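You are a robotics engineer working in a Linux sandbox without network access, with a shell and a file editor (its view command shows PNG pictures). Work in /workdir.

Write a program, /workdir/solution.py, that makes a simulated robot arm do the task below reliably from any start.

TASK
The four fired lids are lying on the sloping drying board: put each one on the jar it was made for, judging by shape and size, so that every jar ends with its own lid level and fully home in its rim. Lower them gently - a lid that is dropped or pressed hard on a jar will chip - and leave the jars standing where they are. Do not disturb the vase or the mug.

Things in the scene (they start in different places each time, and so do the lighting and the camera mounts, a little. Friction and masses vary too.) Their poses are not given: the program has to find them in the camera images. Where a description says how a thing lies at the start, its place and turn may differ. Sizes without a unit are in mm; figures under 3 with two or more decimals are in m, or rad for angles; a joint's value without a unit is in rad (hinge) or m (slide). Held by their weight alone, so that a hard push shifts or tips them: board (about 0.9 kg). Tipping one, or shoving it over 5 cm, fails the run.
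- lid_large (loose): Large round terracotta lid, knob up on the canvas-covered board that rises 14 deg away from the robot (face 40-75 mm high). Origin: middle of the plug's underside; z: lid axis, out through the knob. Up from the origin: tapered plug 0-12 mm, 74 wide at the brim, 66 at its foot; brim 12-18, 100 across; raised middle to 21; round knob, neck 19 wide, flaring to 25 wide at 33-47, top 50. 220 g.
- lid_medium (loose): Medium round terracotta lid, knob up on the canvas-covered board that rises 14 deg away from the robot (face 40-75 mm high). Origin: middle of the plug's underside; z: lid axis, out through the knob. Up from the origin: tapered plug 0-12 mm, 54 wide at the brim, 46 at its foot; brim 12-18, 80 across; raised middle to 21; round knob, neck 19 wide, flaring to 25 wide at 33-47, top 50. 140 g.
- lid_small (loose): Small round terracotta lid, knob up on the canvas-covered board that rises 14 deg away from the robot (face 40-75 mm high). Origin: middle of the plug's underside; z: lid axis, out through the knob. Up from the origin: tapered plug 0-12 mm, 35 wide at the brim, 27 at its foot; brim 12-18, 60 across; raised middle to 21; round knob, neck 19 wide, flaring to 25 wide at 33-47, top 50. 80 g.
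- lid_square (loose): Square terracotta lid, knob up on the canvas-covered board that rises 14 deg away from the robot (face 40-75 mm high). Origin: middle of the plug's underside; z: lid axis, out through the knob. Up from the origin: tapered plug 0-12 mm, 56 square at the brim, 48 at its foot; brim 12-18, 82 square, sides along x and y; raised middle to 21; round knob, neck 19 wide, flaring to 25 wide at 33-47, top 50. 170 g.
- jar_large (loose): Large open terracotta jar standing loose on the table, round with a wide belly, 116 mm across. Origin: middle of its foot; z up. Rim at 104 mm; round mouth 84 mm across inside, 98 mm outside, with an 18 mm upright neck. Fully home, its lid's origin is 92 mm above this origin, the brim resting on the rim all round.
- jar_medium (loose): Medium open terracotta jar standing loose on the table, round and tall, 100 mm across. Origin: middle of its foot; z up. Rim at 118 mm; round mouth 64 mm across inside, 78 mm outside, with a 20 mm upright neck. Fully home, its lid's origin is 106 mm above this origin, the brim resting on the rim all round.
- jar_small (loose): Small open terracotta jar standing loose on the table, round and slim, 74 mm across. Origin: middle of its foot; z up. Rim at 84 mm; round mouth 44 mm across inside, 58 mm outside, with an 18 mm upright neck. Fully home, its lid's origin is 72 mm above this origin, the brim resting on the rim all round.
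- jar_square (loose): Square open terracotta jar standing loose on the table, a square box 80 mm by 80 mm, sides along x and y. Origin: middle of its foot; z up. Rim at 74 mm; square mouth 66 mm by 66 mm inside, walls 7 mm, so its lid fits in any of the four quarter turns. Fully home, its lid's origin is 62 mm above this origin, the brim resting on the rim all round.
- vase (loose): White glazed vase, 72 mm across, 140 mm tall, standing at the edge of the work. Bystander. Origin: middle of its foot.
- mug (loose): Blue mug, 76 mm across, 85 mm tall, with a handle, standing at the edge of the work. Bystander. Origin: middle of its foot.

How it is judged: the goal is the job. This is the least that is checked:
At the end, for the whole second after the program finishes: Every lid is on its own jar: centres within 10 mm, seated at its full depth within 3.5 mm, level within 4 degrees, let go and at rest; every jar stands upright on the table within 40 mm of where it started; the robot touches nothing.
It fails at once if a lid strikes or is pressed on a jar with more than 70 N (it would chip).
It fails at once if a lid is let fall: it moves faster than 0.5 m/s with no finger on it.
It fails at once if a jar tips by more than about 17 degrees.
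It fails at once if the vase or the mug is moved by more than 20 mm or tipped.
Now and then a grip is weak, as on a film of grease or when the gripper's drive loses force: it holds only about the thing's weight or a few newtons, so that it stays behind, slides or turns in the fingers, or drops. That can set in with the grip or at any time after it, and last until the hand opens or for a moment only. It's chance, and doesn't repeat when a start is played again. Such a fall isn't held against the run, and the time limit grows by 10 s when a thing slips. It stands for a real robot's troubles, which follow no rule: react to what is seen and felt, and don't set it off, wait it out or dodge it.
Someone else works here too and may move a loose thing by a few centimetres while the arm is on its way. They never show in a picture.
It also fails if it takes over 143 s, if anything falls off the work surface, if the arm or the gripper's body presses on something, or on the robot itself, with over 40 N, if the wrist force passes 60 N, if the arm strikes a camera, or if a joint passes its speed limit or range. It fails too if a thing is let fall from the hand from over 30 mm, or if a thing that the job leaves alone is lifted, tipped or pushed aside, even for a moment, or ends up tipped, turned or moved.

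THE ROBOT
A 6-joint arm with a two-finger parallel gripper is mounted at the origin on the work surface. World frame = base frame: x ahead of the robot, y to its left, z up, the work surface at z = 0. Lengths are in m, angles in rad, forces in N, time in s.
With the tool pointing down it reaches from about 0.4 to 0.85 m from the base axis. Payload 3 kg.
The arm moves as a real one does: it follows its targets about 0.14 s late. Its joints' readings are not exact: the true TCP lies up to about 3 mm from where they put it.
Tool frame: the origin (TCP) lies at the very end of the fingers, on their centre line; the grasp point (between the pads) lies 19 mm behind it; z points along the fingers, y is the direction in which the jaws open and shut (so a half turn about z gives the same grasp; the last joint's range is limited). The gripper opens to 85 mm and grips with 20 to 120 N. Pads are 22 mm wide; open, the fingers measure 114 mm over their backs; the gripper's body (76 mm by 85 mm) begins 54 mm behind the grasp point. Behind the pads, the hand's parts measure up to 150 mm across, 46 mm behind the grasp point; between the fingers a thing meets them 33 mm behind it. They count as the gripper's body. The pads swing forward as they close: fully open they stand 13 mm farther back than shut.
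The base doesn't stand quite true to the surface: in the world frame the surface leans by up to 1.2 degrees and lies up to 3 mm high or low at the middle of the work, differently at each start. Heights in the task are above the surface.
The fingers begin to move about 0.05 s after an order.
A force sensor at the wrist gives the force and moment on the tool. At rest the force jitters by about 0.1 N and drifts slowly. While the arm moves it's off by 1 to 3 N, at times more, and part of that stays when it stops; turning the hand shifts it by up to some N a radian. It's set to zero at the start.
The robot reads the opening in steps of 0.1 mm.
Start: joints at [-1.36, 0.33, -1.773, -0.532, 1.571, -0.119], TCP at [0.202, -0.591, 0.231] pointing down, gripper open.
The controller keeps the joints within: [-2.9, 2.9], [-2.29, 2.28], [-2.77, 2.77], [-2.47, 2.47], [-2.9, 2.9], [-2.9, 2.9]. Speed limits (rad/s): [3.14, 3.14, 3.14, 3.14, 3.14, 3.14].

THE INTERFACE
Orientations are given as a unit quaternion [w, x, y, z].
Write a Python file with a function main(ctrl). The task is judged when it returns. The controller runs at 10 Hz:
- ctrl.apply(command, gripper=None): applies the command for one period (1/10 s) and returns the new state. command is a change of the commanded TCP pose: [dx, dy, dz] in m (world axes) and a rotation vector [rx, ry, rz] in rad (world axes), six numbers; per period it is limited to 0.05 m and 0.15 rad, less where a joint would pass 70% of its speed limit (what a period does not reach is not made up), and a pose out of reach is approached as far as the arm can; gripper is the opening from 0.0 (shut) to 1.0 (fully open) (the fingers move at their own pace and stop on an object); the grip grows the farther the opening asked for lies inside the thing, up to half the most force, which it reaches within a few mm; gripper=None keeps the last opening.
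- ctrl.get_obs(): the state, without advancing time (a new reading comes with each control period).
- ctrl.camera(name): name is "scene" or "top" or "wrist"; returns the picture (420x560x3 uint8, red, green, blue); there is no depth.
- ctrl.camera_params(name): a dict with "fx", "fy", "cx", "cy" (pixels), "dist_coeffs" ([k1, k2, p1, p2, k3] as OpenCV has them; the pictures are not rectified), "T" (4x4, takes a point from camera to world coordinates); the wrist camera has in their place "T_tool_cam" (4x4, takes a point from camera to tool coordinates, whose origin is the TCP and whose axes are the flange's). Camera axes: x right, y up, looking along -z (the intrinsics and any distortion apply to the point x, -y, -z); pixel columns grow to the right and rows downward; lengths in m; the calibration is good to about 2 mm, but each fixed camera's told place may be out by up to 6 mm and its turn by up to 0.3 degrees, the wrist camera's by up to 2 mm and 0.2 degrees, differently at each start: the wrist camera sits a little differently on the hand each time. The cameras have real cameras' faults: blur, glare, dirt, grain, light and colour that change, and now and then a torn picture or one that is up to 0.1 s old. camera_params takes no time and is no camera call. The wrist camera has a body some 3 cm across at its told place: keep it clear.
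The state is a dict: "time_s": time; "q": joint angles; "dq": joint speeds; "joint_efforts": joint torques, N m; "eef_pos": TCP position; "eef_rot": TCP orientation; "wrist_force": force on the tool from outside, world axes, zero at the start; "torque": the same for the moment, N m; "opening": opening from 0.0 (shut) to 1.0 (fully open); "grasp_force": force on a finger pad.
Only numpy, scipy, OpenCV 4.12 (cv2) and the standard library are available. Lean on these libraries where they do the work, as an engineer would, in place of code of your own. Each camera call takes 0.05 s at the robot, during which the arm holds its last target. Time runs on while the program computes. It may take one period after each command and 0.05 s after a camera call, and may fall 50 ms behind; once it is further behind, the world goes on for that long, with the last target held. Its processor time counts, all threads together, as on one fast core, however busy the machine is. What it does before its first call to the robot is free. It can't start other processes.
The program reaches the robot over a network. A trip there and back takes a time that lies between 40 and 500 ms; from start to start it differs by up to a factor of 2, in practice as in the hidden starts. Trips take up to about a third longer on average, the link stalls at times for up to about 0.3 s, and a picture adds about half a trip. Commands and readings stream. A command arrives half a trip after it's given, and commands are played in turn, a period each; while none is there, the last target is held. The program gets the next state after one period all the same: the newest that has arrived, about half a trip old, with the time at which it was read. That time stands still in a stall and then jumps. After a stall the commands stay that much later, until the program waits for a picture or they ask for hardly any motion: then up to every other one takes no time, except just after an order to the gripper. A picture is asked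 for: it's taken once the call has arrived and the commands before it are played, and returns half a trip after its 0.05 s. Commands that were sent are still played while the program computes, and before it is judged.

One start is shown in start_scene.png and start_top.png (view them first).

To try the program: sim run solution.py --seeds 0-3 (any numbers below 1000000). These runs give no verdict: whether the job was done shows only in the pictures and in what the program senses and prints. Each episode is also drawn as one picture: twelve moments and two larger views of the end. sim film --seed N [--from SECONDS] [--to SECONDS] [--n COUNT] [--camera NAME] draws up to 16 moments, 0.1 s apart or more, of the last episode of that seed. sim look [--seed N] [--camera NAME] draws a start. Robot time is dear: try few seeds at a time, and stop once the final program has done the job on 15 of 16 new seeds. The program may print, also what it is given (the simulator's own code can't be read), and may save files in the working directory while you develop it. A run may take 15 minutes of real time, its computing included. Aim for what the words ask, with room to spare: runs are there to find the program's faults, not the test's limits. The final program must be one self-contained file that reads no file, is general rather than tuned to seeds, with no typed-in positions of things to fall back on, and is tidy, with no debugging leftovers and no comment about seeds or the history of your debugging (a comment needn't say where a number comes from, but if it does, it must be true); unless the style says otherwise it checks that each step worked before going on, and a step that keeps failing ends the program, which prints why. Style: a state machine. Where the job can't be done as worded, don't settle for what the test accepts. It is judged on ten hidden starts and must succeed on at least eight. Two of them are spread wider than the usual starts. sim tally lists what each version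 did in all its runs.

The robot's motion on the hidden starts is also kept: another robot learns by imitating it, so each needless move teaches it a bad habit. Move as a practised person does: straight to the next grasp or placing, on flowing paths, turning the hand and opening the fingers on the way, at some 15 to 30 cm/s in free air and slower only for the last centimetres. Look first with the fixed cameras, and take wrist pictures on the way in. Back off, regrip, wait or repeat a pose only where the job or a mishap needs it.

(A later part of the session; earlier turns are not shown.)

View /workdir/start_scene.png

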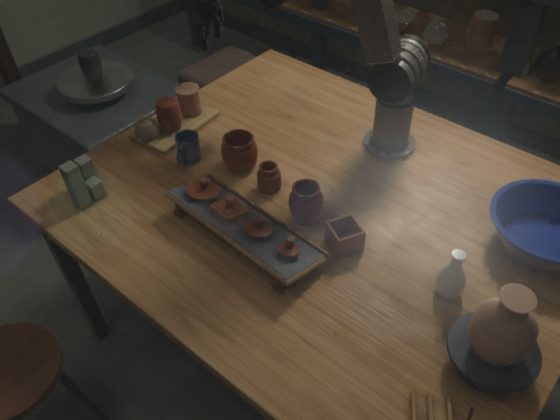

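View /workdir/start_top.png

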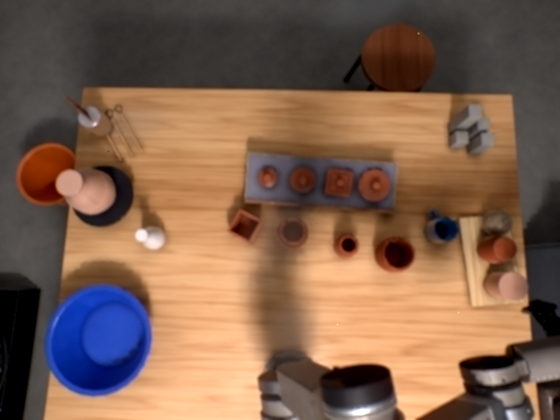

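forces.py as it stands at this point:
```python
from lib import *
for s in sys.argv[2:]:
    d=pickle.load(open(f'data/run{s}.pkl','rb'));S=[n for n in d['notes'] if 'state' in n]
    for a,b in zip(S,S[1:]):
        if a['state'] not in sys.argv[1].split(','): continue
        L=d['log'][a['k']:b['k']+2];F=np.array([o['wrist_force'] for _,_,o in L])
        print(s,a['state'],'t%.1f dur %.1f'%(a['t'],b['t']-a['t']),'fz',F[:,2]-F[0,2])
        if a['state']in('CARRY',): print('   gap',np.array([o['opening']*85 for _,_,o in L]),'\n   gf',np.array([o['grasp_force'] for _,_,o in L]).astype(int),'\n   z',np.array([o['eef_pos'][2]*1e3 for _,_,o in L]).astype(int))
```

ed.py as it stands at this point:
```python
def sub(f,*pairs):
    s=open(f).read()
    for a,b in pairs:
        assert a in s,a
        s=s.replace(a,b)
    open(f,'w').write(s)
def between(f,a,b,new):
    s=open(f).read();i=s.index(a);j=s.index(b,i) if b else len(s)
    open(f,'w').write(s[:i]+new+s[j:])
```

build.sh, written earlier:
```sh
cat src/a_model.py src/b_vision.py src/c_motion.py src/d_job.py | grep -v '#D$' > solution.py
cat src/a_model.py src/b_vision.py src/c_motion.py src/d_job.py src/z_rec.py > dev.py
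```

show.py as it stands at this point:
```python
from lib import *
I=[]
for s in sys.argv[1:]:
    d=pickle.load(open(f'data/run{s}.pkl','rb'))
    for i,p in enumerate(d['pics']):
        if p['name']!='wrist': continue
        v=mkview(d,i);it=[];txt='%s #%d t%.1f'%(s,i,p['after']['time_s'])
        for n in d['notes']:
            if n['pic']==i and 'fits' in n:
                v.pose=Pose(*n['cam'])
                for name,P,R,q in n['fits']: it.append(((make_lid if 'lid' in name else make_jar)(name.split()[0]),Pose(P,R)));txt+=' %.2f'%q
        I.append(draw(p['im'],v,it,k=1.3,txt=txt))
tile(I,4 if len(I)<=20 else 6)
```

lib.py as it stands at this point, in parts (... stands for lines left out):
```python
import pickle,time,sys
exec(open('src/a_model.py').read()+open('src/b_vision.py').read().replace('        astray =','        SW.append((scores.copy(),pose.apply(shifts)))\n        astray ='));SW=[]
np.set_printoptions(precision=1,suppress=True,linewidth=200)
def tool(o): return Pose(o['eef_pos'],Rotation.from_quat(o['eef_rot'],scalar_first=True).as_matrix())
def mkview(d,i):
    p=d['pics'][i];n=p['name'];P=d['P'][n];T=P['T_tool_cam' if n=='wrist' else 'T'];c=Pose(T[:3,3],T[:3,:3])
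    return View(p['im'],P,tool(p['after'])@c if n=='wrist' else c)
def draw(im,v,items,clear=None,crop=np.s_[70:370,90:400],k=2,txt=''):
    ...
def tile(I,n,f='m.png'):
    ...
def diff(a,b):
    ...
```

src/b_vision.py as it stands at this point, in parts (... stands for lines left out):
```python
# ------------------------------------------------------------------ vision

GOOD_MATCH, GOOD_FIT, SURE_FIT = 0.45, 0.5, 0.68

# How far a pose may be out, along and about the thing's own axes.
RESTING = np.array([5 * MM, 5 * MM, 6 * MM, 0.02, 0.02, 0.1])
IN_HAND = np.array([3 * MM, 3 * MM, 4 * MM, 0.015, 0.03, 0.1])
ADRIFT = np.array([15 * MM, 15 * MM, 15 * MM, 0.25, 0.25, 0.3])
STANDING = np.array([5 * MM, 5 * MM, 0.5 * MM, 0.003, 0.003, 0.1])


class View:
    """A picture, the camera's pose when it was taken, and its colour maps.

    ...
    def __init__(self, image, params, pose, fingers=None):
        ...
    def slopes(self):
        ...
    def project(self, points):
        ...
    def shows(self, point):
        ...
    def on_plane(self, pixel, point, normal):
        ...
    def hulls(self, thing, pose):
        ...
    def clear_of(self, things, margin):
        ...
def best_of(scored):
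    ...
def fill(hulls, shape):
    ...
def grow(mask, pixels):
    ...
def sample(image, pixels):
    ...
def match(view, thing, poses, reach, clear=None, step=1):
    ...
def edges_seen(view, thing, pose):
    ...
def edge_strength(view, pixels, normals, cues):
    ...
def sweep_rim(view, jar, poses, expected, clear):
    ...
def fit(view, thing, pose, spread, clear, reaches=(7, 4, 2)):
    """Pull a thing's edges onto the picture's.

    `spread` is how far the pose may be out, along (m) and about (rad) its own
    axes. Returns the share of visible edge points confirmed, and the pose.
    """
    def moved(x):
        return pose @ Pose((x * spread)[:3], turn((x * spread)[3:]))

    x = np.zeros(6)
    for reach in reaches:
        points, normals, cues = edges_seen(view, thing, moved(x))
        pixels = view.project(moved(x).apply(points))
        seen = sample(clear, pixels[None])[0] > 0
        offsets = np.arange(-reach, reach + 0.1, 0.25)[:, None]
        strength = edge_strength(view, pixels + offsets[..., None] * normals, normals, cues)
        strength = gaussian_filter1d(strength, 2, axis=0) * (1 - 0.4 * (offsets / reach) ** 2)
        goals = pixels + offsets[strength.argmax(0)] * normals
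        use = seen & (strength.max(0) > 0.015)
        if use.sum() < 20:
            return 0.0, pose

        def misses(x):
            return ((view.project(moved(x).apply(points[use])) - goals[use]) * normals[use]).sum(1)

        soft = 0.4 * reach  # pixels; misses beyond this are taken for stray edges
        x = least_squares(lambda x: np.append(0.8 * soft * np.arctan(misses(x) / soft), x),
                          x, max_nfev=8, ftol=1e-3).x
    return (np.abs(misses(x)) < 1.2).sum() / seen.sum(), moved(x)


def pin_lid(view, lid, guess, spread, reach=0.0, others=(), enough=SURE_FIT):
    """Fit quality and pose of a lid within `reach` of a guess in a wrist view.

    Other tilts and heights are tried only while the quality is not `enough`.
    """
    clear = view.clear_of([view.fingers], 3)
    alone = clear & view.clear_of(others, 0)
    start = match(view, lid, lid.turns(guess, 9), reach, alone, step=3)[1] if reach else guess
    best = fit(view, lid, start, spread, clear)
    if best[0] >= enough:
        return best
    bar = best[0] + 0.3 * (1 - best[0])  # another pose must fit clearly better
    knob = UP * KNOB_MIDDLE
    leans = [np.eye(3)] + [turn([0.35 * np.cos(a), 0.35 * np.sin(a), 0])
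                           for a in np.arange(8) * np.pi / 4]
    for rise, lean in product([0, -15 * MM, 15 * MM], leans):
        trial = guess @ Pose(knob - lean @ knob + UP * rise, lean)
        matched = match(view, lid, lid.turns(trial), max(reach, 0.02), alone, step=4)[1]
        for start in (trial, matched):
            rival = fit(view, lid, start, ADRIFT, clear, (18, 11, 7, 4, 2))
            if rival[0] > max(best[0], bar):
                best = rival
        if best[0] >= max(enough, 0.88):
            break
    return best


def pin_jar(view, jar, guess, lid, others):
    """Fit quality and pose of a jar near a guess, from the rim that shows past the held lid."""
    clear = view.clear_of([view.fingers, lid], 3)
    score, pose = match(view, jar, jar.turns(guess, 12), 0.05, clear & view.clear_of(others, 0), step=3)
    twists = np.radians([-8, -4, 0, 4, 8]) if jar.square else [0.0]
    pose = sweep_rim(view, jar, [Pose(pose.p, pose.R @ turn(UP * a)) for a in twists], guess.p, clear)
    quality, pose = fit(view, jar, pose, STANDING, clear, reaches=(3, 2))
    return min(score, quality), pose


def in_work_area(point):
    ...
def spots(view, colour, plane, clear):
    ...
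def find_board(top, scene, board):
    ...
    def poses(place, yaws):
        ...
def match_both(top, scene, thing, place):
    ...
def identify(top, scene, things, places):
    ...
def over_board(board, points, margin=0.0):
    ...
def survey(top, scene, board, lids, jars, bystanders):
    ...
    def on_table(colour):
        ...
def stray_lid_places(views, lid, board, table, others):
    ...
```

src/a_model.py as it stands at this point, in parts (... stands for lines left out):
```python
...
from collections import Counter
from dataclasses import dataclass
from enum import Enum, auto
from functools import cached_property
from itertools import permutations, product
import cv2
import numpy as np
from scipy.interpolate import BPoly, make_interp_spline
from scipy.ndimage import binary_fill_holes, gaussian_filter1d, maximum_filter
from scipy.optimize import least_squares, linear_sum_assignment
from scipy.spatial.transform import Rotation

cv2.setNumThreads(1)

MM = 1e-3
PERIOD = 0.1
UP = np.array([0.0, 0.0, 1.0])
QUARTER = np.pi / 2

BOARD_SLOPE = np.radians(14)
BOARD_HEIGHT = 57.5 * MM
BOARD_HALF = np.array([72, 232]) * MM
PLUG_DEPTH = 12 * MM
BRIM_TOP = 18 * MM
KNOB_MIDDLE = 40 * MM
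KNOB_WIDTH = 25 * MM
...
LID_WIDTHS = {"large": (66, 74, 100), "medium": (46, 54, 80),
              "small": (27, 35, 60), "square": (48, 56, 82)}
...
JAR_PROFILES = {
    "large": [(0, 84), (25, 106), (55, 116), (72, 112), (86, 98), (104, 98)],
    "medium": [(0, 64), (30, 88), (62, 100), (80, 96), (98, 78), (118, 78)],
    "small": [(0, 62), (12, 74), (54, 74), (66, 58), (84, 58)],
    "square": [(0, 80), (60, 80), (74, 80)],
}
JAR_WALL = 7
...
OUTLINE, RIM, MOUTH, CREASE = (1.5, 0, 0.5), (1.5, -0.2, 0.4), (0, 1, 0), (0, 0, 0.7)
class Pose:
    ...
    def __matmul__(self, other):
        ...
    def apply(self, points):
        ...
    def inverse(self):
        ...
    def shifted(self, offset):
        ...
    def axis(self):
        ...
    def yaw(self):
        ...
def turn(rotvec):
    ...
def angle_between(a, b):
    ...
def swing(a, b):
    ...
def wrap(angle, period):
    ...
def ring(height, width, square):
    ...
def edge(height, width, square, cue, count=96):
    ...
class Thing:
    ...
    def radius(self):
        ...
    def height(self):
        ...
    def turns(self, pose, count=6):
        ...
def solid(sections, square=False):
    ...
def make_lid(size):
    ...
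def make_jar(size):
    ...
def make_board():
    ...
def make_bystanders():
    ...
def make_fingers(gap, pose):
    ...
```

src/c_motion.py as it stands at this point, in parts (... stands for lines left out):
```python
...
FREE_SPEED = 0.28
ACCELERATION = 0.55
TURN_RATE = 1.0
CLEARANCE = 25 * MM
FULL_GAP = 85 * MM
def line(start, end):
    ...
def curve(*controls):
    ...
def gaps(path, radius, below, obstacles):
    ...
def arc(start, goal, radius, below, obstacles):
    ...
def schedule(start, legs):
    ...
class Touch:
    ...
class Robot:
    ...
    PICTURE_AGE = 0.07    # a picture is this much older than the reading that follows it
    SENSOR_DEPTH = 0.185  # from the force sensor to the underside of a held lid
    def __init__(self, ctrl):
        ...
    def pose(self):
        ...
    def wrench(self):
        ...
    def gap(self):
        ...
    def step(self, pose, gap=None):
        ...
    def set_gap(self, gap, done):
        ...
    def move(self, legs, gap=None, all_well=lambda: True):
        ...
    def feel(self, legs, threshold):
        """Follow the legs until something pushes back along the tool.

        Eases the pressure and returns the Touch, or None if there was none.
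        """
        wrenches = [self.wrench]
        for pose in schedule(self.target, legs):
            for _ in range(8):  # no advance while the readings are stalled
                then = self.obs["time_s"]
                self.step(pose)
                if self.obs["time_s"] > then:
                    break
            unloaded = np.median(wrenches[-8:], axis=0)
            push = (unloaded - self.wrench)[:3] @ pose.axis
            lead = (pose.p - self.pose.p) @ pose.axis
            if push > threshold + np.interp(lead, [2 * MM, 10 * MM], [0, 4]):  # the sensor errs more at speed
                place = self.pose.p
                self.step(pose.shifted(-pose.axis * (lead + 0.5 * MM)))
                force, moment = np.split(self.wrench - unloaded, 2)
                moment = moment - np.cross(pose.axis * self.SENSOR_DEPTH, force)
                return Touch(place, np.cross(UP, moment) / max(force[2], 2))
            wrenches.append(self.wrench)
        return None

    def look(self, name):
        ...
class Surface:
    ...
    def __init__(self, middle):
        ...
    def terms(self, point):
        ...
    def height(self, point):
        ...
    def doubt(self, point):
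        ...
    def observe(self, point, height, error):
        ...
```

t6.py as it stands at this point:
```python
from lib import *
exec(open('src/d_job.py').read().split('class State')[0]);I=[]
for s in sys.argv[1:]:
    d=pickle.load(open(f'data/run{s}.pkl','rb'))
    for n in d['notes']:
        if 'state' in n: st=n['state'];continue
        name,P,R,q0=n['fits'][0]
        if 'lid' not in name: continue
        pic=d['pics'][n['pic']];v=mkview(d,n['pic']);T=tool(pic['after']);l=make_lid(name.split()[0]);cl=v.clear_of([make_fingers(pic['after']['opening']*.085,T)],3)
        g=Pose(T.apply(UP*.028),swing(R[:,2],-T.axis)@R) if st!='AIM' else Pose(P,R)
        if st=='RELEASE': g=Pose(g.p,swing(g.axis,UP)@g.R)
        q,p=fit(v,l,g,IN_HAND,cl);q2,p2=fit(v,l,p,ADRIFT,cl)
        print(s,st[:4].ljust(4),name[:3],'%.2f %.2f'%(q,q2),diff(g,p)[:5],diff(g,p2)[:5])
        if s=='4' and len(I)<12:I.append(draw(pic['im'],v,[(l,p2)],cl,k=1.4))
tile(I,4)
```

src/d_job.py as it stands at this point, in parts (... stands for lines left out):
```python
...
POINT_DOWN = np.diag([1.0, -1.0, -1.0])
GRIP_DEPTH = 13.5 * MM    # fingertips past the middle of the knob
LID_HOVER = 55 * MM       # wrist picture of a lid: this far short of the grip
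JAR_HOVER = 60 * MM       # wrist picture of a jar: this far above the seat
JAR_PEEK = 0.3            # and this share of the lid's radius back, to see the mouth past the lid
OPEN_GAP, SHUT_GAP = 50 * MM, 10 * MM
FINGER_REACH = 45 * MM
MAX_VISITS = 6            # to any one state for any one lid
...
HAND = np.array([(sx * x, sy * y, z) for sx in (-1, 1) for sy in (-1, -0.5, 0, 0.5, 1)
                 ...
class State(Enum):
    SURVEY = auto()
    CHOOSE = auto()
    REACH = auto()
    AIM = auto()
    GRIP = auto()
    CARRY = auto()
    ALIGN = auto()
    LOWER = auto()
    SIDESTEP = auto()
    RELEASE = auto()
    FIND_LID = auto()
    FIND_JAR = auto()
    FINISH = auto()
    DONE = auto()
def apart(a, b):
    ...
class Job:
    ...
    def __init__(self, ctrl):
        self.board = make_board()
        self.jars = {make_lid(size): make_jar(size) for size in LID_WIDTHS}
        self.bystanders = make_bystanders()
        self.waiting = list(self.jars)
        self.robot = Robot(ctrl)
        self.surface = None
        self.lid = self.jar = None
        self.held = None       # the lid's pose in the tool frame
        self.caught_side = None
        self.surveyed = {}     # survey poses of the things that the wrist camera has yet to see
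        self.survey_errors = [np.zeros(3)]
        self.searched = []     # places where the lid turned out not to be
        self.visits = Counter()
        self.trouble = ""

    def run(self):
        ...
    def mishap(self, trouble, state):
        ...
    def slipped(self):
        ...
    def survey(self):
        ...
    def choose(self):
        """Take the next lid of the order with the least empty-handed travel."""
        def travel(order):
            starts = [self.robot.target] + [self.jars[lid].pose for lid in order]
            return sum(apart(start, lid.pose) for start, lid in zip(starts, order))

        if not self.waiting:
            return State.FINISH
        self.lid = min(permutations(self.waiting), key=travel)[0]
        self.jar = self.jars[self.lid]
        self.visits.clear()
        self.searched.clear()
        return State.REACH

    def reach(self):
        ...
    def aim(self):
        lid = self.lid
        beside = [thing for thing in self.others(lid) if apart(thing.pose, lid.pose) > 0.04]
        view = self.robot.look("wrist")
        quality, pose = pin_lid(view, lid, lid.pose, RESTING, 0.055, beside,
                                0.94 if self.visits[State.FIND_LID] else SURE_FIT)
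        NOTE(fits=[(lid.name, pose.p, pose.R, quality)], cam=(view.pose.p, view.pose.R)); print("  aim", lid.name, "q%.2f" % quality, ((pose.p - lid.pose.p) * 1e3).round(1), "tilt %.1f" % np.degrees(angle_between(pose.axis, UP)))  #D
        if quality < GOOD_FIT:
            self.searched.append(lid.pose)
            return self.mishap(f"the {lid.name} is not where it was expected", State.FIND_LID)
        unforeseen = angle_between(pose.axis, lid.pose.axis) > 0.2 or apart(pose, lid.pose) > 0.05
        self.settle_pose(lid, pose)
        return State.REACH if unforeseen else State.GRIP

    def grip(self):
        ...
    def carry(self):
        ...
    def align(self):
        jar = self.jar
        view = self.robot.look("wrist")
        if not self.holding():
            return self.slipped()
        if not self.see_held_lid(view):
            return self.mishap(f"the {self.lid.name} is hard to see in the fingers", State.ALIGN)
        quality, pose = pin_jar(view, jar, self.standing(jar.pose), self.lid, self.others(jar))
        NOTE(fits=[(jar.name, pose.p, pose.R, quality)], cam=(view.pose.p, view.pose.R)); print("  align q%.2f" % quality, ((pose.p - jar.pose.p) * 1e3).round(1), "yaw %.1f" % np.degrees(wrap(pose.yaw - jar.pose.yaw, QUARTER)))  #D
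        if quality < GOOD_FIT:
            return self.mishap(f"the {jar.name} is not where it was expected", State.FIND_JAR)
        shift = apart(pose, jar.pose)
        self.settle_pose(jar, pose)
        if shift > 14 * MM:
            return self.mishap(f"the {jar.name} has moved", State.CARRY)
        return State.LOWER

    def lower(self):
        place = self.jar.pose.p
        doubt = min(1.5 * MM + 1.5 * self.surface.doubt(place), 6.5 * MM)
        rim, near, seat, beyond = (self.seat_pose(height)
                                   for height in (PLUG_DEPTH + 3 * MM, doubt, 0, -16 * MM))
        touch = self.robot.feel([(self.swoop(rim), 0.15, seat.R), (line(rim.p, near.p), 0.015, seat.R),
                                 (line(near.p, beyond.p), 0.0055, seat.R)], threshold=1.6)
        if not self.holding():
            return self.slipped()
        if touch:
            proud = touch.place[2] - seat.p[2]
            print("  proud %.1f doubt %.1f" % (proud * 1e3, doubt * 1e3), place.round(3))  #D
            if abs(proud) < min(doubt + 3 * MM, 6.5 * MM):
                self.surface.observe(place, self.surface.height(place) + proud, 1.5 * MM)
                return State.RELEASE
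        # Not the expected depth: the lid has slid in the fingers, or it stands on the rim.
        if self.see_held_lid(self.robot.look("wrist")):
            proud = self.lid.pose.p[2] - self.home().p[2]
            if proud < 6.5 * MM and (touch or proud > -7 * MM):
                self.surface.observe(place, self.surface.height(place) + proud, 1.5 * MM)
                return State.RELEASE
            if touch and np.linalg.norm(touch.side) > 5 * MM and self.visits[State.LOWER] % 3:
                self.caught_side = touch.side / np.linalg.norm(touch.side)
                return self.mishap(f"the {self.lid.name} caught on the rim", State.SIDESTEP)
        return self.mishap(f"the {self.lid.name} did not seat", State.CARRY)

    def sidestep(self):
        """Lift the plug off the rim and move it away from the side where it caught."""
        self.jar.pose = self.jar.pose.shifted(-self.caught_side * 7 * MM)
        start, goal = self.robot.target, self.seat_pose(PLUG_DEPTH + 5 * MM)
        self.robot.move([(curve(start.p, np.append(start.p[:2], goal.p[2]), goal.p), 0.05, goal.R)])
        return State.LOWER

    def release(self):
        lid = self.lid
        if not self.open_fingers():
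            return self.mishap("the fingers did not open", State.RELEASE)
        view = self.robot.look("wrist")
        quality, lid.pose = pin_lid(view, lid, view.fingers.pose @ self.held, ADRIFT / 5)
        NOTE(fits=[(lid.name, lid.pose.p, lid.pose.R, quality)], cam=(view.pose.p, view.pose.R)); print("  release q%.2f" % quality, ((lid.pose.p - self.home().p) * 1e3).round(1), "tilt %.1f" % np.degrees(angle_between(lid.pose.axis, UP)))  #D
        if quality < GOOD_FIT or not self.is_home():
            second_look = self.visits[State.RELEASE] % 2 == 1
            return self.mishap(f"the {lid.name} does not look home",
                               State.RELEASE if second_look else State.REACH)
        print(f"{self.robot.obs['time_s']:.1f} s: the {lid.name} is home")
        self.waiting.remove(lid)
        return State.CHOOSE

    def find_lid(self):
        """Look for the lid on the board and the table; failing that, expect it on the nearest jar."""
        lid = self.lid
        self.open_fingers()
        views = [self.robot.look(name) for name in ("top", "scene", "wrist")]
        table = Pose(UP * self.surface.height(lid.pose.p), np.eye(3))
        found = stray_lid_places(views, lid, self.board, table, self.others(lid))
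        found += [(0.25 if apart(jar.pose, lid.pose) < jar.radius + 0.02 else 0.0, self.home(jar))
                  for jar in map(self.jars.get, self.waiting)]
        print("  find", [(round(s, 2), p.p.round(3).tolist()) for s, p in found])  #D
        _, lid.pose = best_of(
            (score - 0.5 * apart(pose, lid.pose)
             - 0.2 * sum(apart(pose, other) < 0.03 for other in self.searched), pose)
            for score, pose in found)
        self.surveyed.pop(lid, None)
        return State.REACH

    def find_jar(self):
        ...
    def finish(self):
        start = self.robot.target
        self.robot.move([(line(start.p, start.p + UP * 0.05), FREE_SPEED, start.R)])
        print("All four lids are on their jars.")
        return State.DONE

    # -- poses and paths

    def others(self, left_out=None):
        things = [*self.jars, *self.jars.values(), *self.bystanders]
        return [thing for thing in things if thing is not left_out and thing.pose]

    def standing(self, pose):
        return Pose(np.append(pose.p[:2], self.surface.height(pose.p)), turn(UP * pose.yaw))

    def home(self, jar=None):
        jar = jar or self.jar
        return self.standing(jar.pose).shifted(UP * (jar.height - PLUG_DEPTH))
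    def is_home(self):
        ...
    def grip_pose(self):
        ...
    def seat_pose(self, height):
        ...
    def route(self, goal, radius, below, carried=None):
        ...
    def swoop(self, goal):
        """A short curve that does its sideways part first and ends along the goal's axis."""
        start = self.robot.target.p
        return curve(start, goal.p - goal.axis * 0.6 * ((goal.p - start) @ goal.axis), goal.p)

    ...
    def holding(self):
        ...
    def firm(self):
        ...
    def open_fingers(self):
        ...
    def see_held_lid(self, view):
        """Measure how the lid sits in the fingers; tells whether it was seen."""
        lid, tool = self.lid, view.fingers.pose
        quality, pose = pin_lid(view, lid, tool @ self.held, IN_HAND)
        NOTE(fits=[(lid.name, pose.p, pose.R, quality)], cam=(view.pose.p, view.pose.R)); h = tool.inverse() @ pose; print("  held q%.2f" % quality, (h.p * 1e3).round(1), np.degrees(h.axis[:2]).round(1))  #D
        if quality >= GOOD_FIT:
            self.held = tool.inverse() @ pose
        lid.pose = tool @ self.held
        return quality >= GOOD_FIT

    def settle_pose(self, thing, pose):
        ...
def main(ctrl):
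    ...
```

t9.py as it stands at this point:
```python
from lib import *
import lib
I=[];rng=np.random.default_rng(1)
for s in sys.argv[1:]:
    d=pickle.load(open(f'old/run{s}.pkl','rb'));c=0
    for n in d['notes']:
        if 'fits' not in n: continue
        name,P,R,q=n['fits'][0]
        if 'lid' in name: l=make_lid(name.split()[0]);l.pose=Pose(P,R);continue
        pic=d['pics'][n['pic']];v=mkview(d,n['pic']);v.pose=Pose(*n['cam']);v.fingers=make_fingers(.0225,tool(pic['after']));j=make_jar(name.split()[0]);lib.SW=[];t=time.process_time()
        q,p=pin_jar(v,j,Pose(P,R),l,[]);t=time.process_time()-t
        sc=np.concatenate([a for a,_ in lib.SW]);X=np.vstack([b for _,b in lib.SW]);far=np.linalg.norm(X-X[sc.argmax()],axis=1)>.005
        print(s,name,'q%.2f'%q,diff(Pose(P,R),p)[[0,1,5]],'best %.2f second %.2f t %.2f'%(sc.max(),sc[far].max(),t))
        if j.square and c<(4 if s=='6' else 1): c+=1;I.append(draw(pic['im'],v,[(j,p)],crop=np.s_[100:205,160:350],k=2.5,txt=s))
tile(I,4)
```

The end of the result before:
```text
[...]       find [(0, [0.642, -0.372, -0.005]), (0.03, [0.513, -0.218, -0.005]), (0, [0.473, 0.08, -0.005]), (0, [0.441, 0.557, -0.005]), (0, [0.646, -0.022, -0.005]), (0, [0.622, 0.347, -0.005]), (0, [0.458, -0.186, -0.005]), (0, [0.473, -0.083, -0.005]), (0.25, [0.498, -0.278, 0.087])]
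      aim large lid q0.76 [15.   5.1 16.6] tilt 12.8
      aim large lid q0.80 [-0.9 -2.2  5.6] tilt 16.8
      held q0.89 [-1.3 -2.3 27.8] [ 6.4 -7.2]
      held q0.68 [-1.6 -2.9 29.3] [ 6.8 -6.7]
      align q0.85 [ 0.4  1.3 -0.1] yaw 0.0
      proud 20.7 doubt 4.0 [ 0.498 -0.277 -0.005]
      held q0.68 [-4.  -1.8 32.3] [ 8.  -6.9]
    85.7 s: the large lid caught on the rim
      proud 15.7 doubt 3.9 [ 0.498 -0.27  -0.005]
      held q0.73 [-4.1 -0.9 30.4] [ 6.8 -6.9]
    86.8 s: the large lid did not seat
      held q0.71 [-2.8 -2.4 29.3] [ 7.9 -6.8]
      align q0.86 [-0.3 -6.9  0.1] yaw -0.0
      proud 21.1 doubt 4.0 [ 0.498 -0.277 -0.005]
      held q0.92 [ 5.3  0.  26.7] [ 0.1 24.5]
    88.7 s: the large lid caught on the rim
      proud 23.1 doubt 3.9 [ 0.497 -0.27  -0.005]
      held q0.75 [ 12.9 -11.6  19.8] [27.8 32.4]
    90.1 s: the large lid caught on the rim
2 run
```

```bash
cd /workdir; cp data/run1[89].pkl old/; sed -e "s/if p\['name'\]!='wrist': continue/t=p['after']['time_s']\n        if p['name']!='wrist' or not any(n['pic']==i and 'fits' in n for n in d['notes']) or not any(a<t<b for a,b in {'18':[(34,41),(72,81)],'19':[(35,45.5),(78,90.5)]}[s]): continue/" show.py > show2.py; python3 show2.py 18 19; python3 forces.py GRIP,CARRY,LOWER,SIDESTEP 19 | tail -22; python3 forces.py GRIP,CARRY,LOWER 18 | tail -6
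```

View /workdir/m.png

```text
19 LOWER t66.9 dur 2.6 fz [ 0.   0.8  1.4  0.7  0.1 -0.4 -0.2  0.   0.3  0.1 -0.3 -0.2 -0.2 -0.2  0.1  0.  -0.1 -0.1 -0.1 -0.1 -0.1  0.1 -0.3  1.4  7.6 14.7 13.9  1.2]
19 GRIP t71.5 dur 1.5 fz [ 0.  -0.1 -0.1 -0.6  0.9 -0.   0.1 -0.5 -0.4 -0.6 -0.7 -0.1  2.1 13.4  2. ]
19 CARRY t73.0 dur 1.8 fz [  0.  -11.4 -15.8 -16.5 -15.9 -15.5 -15.9 -14.7 -14.7 -16.3 -15.5 -15.2 -14.1 -14.9 -14.2 -15.7 -14.8 -15.3 -15.5 -15.5]
   gap [22.4 22.4 22.4 22.4 22.4 22.4 22.4 22.4 22.4 22.4 22.4 22.4 22.4 22.4 22.4 22.4 22.4 22.4 22.4 22.4] 
   gf [59 58 59 59 59 59 59 59 59 59 59 59 59 59 59 59 59 59 59 59] 
   z [ 84  84  89 100 115 134 151 167 182 194 205 213 218 222 221 211 201 191 183 176]
19 LOWER t75.1 dur 2.8 fz [ 0.   0.6 -0.1  1.4  0.  -0.   0.1 -0.2 -0.1  0.5  0.8  0.   0.1 -0.   0.3 -0.   0.   4.2  7.7  8.2  2.1  2.1  1.4  0.3  2.4  1.9  2.6  2.4  2.1  1.7]
19 GRIP t81.0 dur 2.6 fz [ 0.  -0.   0.4 -0.4 -0.1 -0.  -0.1 -0.1 -0.6 -0.1  9.3  7.5  8.1 -1.3]
19 CARRY t83.6 dur 1.0 fz [  0.   -9.4 -11.   -9.3 -10.5  -9.4  -9.6  -9.1  -9.4]
   gap [21.2 21.2 21.2 21.2 21.2 21.2 21.2 21.2 21.2] 
   gf [58 58 58 58 58 58 58 58 58] 
   z [134 134 139 149 154 159 164 167 169]
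19 LOWER t84.8 dur 0.9 fz [ 0.   0.   0.3 -0.2  0.9 -0.4 16.6 22.7 11.2  8. ]
19 SIDESTEP t85.7 dur 0.3 fz [ 0.  -3.3  1.4  1.6 -0.7]
19 LOWER t86.0 dur 0.7 fz [  0.   -2.3  -5.7   0.8   6.4   8.3  -1.8 -10.1]
19 CARRY t86.8 dur 0.8 fz [  0.   -8.3 -11.9 -11.5 -11.9 -11.4 -10.8 -10.8 -12.3 -11.5]
   gap [21.2 21.2 21.2 21.2 21.2 21.2 21.2 21.2 21.2 21.2] 
   gf [59 58 58 58 58 58 58 58 58 58] 
   z [134 135 138 147 159 170 177 179 179 177]
19 LOWER t87.8 dur 0.9 fz [ 0.   0.5  0.9  0.9  0.6 12.1 24.6 24.7 22.9 24.2]
19 SIDESTEP t88.7 dur 0.9 fz [  0.    1.4 -13.7 -21.8 -21.2  -2.6  12.8   7.8  17.3   7.8]
19 LOWER t89.6 dur 0.5 fz [  0.   -9.5  -2.1 -11.4  -8.7]
18 GRIP t75.8 dur 3.0 fz [ 0.   0.5  0.6  0.2 -0.9  0.2 -0.5  0.4  0.  -0.3 -0.3  3.   3.1  3. ]
18 CARRY t78.8 dur 0.8 fz [ 0.  -0.1 -5.6 -4.9 -4.5 -4.  -4.2 -4.2 -4.  -4.2]
   gap [20.4 20.4 20.3 20.3 20.3 20.3 20.3 20.3 20.3 20.3] 
   gf [58 58 58 58 58 58 58 58 58 58] 
   z [115 115 117 123 131 137 142 145 147 151]
18 LOWER t79.8 dur 1.5 fz [ 0.  -0.3  0.1  0.4  0.4 -1.2 -0.4 -0.2  0.   0.6  6.  13.4 13.8  1.3]
```

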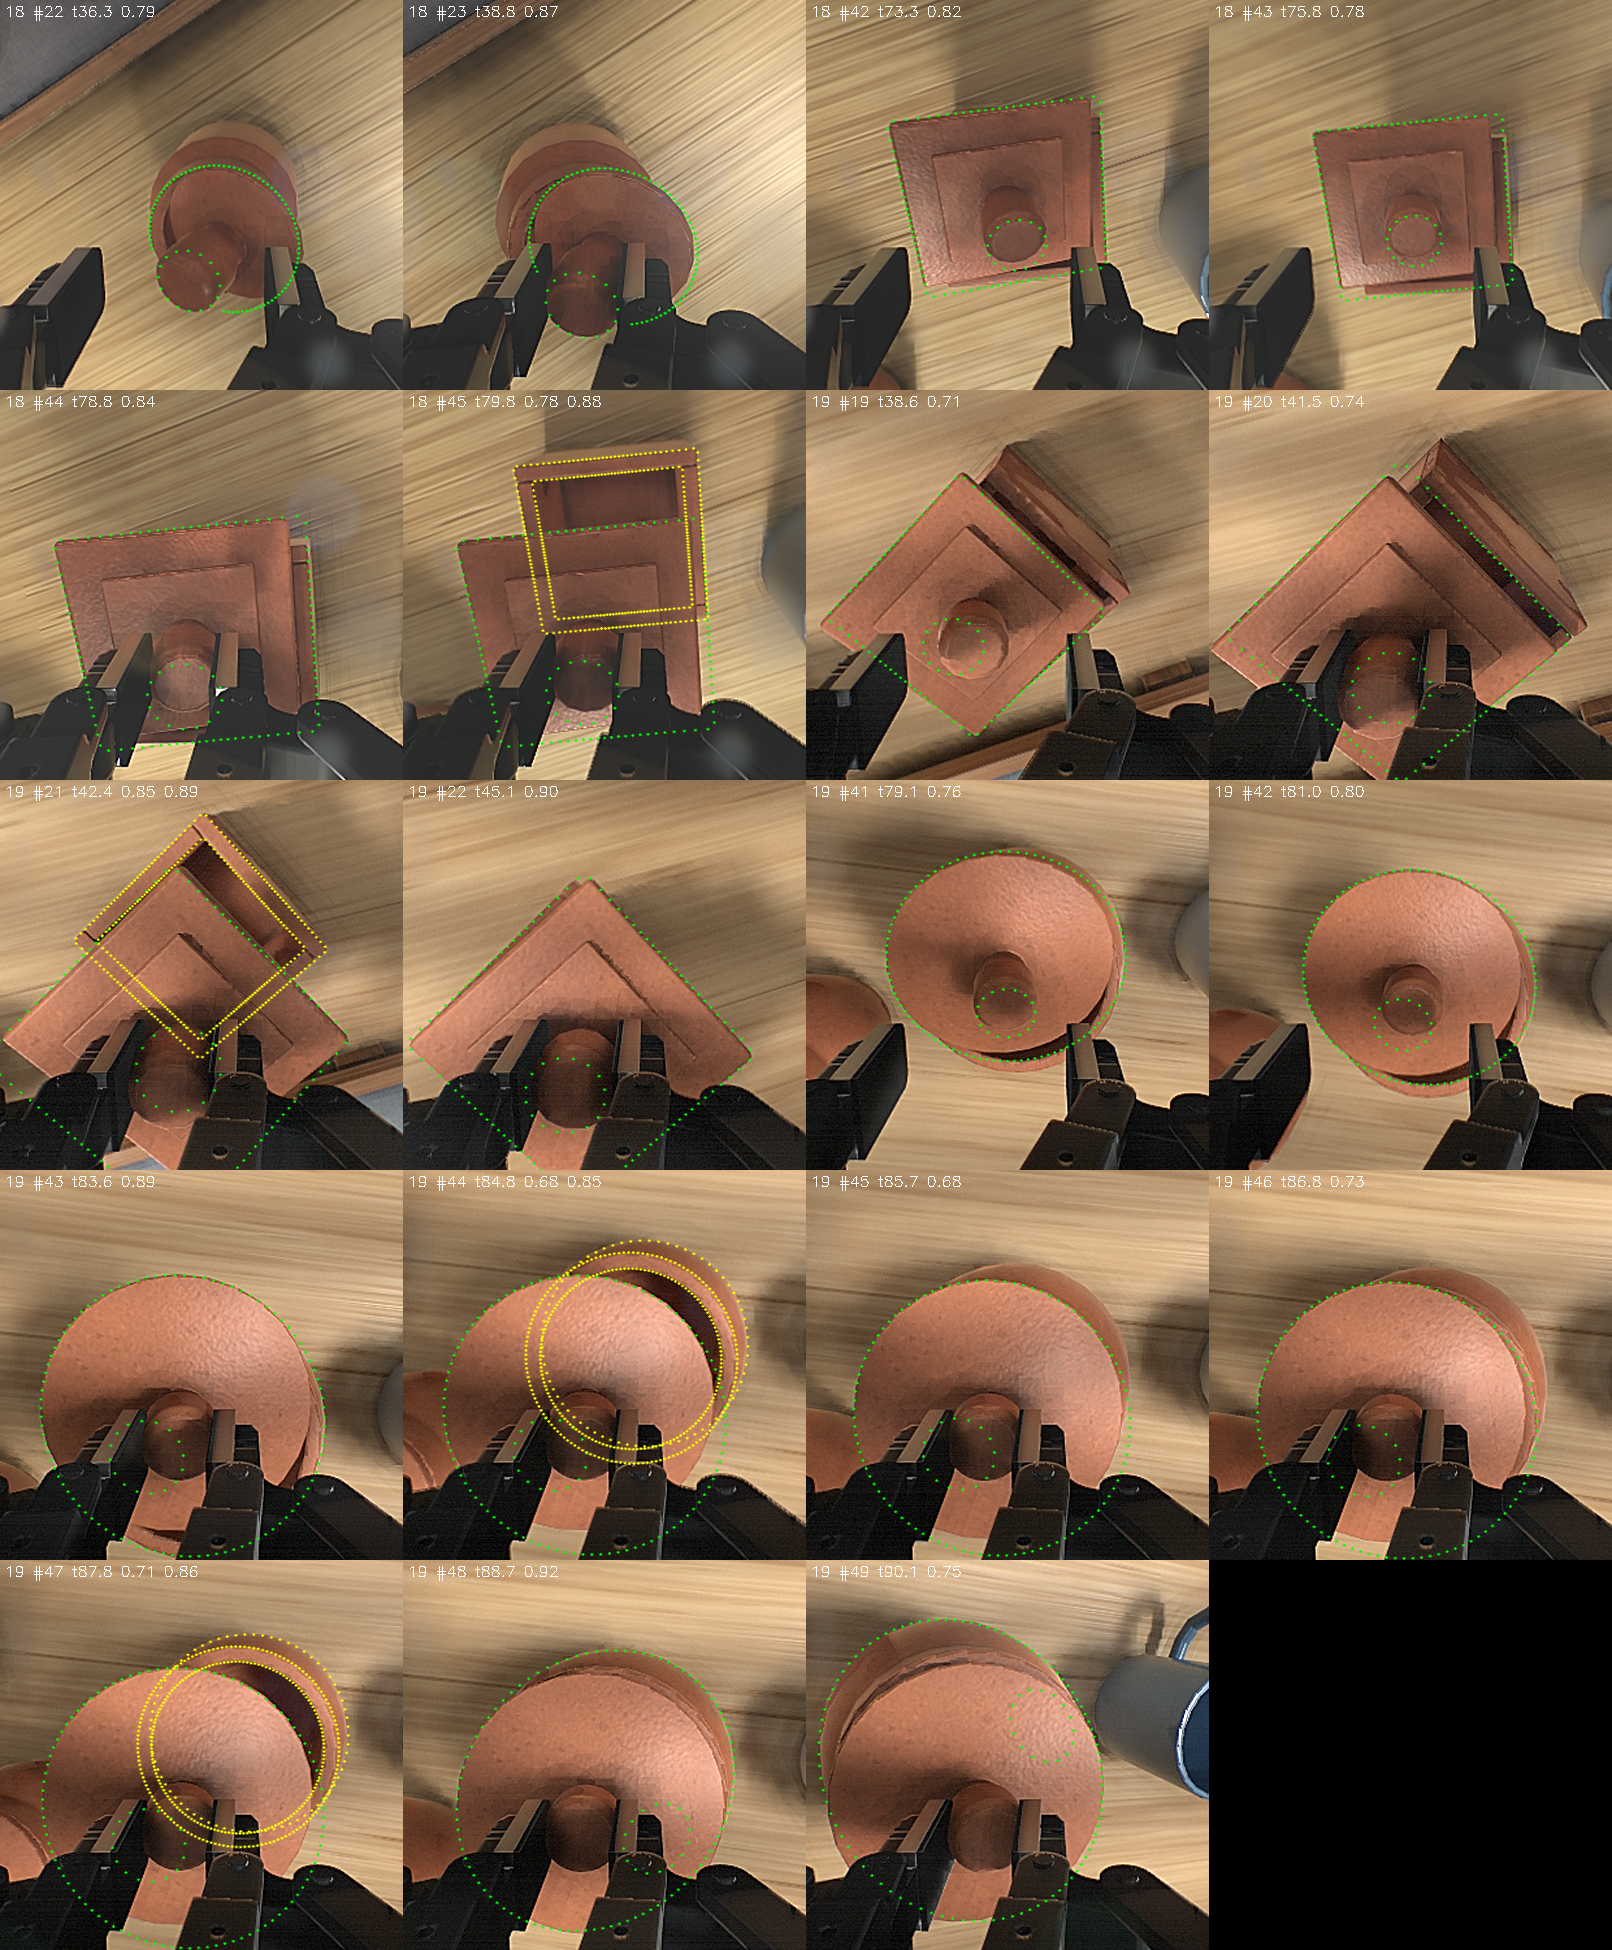

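```bash
cd /workdir; python3 - <<'E'
from ed import *
between('src/b_vision.py','def pin_lid','def pin_jar','''def pin_lid(view, lid, guesses, spread, enough=SURE_FIT):
    """Fit quality and pose of a lid in a wrist view.

    Guesses after the first are tried only if that one's quality is not `enough`.
    """
    clear = view.clear_of([view.fingers], 3)
    best = fit(view, lid, next(guesses), spread, clear)
    if best[0] >= enough:
        return best
    bar = best[0] + 0.25 * (1 - best[0])  # another pose must fit clearly better
    for guess in guesses:
        for reaches in (7, 4, 2), (14, 8, 4, 2):
            rival = fit(view, lid, guess, spread, clear, reaches)
            plausible = abs((rival[1].p - guess.p) @ guess.axis) < 2 * spread[2]
            if plausible and rival[0] > max(best[0], bar):
                best = rival
        if best[0] >= 0.9:
            break
    return best


def tipped(pose, rotvec, pivot_height):
    """The pose turned about a point on its own axis."""
    pivot, rotation = UP * pivot_height, turn(rotvec)
    return pose @ Pose(pivot - rotation @ pivot, rotation)


def lying_guesses(view, lid, pose, others):
    """A lid near a pose: flat on its support, or else propped up on one side."""
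    clear = view.clear_of([view.fingers, *others], 1)
    flat = match(view, lid, lid.turns(pose, 9), 0.055, clear, step=3)[1]
    yield flat
    for tilt, side in product((0.25, 0.5), COMPASS):
        propped = tipped(flat, np.cross(side, UP) * tilt, 0).shifted(flat.axis * tilt * lid.radius * 0.7)
        yield match(view, lid, lid.turns(propped), 0.03, clear, step=4)[1]


def on_rim_guesses(pose, home):
    """A lid on a jar: as given, home, or else with its plug riding up one side of the rim."""
    yield pose
    yield home
    for side in COMPASS:
        yield home @ Pose(side * 4 * MM, np.eye(3))
    for tilt, side in product((0.18, 0.38), COMPASS):
        yield tipped(home @ Pose((side * 11 + UP * 4) * MM, np.eye(3)), np.cross(side, UP) * tilt, PLUG_DEPTH)


def in_hand_guesses(tool, held):
    """A lid between the pads: as given, or else slid along the fingers and swung about the jaws."""
    yield tool @ held
    straight = swing(held.axis, -UP) @ held.R
    for angle, knob_depth in product(np.radians([0, 12, -12, 26, -26]), np.array([-12, -6, 0, 5]) * MM):
        rotation = turn([0, angle, 0]) @ straight
        yield tool @ Pose(UP * knob_depth - rotation[:, 2] * KNOB_MIDDLE, rotation)


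''')
sub('src/b_vision.py',("ADRIFT = np.array([15 * MM, 15 * MM, 15 * MM, 0.25, 0.25, 0.3])","ASKEW = np.array([6 * MM, 6 * MM, 3 * MM, 0.06, 0.06, 0.15])"),
("    return (np.abs(misses(x)) < 1.2).sum() / seen.sum(), moved(x)","    confirmed = (np.abs(misses(x)) < 1.2) * np.minimum(strength.max(0)[use] / 0.035, 1) ** 2\n    return confirmed.sum() / seen.sum(), moved(x)"))
sub('src/a_model.py',("QUARTER = np.pi / 2\n","QUARTER = np.pi / 2\nCOMPASS = [np.array([np.cos(a), np.sin(a), 0]) for a in np.arange(8) * np.pi / 4]\n"))
sub('src/c_motion.py',("(lead + 0.5 * MM)","(lead + (0.4 + 0.04 * push) * MM)"))
between('src/d_job.py','        beside = [','        NOTE(fits=[(lid.name, pose.p','''        view = self.robot.look("wrist")
        beneath = self.open_jars_near(lid.pose, 0)
        if beneath:
            guesses = on_rim_guesses(lid.pose, self.home(beneath[0]))
        else:
            guesses = lying_guesses(view, lid, lid.pose, self.others(lid))
        if self.astray:
            quality, pose = pin_lid(view, lid, guesses, ASKEW, enough=0.88)
        else:
            quality, pose = pin_lid(view, lid, guesses, RESTING)
''')
sub('src/d_job.py',("pin_lid(view, lid, view.fingers.pose @ self.held, ADRIFT / 5)","pin_lid(view, lid, on_rim_guesses(view.fingers.pose @ self.held, self.home()), ASKEW)"),
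("pin_lid(view, lid, tool @ self.held, IN_HAND)","pin_lid(view, lid, in_hand_guesses(tool, self.held), IN_HAND,\n                                0.88 if self.astray else SURE_FIT)"),
("        self.caught_side = None\n","        self.astray = False    # the lid has had a mishap, so it may lie or be held oddly\n        self.caught_side = None\n"),
("        self.searched.clear()\n","        self.searched.clear()\n        self.astray = False\n"),
("        lid = self.lid\n        self.open_fingers()\n        views","        lid = self.lid\n        self.astray = True\n        self.open_fingers()\n        views"),
("            second_look =","            self.astray = True\n            second_look ="),
("""        found += [(0.25 if apart(jar.pose, lid.pose) < jar.radius + 0.02 else 0.0, self.home(jar))
                  for jar in map(self.jars.get, self.waiting)]""","""        found += [(0.55, self.home(jar)) for jar in self.open_jars_near(lid.pose, 0.02)]
        found.append((0.15, self.home()))"""),("- 0.2 * sum(","- 0.3 * sum("),
("    def standing(",'''    def open_jars_near(self, pose, margin):
        return [jar for jar in map(self.jars.get, self.waiting)
                if apart(jar.pose, pose) < jar.radius + margin]

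    def standing('''),
("        rim, near, seat, beyond = (self.seat_pose(height)\n                                   for height in (PLUG_DEPTH + 3 * MM, doubt, 0, -16 * MM))",
 "        entry = PLUG_DEPTH + (12 if self.astray else 3) * MM\n        rim, near, seat, beyond = (self.seat_pose(height) for height in (entry, doubt, 0, -16 * MM))"),
("if touch and np.linalg.norm(touch.side) > 5 * MM and self.visits[State.LOWER] % 3:","one_sided = touch and np.linalg.norm(touch.side) > 5 * MM\n            if one_sided and proud < PLUG_DEPTH + 4 * MM and self.visits[State.LOWER] % 3:"),
("""        start, goal = self.robot.target, self.seat_pose(PLUG_DEPTH + 5 * MM)
        self.robot.move([(curve(start.p, np.append(start.p[:2], goal.p[2]), goal.p), 0.05, goal.R)])""",
"""        start = self.robot.target
        above = start.p + UP * 9 * MM
        self.robot.move([(curve(start.p, above, above + step), 0.05, start.R)])"""),
("        self.jar.pose = self.jar.pose.shifted(-self.caught_side * 7 * MM)","        step = -self.caught_side * 7 * MM\n        self.jar.pose = self.jar.pose.shifted(step)"),
("        entry = PLUG_DEPTH + (12 if self.astray else 3) * MM\n","        height_now = self.robot.target.p[2] - self.seat_pose(0).p[2]\n        entry = min(PLUG_DEPTH + (12 if self.astray else 3) * MM, height_now - MM)\n"))
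E
sh build.sh; cat > t12.py <<'E'
from lib import *
I=[];Q={}
for s in list(range(5,17))+[18,19]:
    d=pickle.load(open(f'old/run{s}.pkl','rb'));J={}
    for n in d['notes']:
        if 'fits' not in n: st=n['state'];continue
        name,P,R,q=n['fits'][0];z=name.split()[0];pic=d['pics'][n['pic']];v=mkview(d,n['pic']);m=tool(pic['after']).inverse()@v.pose;v.pose=Pose(*n['cam']);T=v.pose@m.inverse();v.fingers=make_fingers(pic['after']['opening']*.085,T);po=Pose(P,R);t=pic['after']['time_s']
        if 'jar' in name:
            j=make_jar(z);J[z]=po.shifted(UP*(j.height-.012));Q.setdefault('jar',[]).append(pin_jar(v,j,po,l,[])[0]);continue
        l=make_lid(z);l.pose=po
        if s<18: Q.setdefault(st,[]).append(fit(v,l,po,RESTING,v.clear_of([v.fingers],3))[0]);continue
        if not any(a<t<b for a,b in {18:[(34,41),(72,81)],19:[(35,45.5),(78,90.5)]}[s]): continue
        t0=time.process_time()
        q,p=pin_lid(v,l,on_rim_guesses(J[z],J[z]),ASKEW,.88) if st=='AIM' else pin_lid(v,l,in_hand_guesses(T,Pose(UP*.028,swing((T.inverse()@po).axis,-UP)@T.R.T@R)),IN_HAND,.88)
        I.append(draw(pic['im'],v,[(l,p)],k=1.3,txt='%s q%.2f z%.0f %.1fs'%(st,q,diff(J[z],p)[2] if st=='AIM' else diff(T,p)[2],time.process_time()-t0)))
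tile(I,4)
for k,v in Q.items(): print(k,(np.sort(v)[:8]*100).astype(int),int(np.median(v)*100))
E
OMP_NUM_THREADS=1 python3 t12.py
```

View /workdir/m.png

```text
AIM [90 90 90 91 91 91 91 91] 93
GRIP [85 86 86 87 88 89 90 90] 92
ALIGN [77 77 78 78 79 79 80 80] 86
jar [53 58 58 61 66 67 68 70] 83
RELEASE [60 60 64 66 67 68 71 72] 79
LOWER [74 82 84 84 84 85 91 91] 84
```

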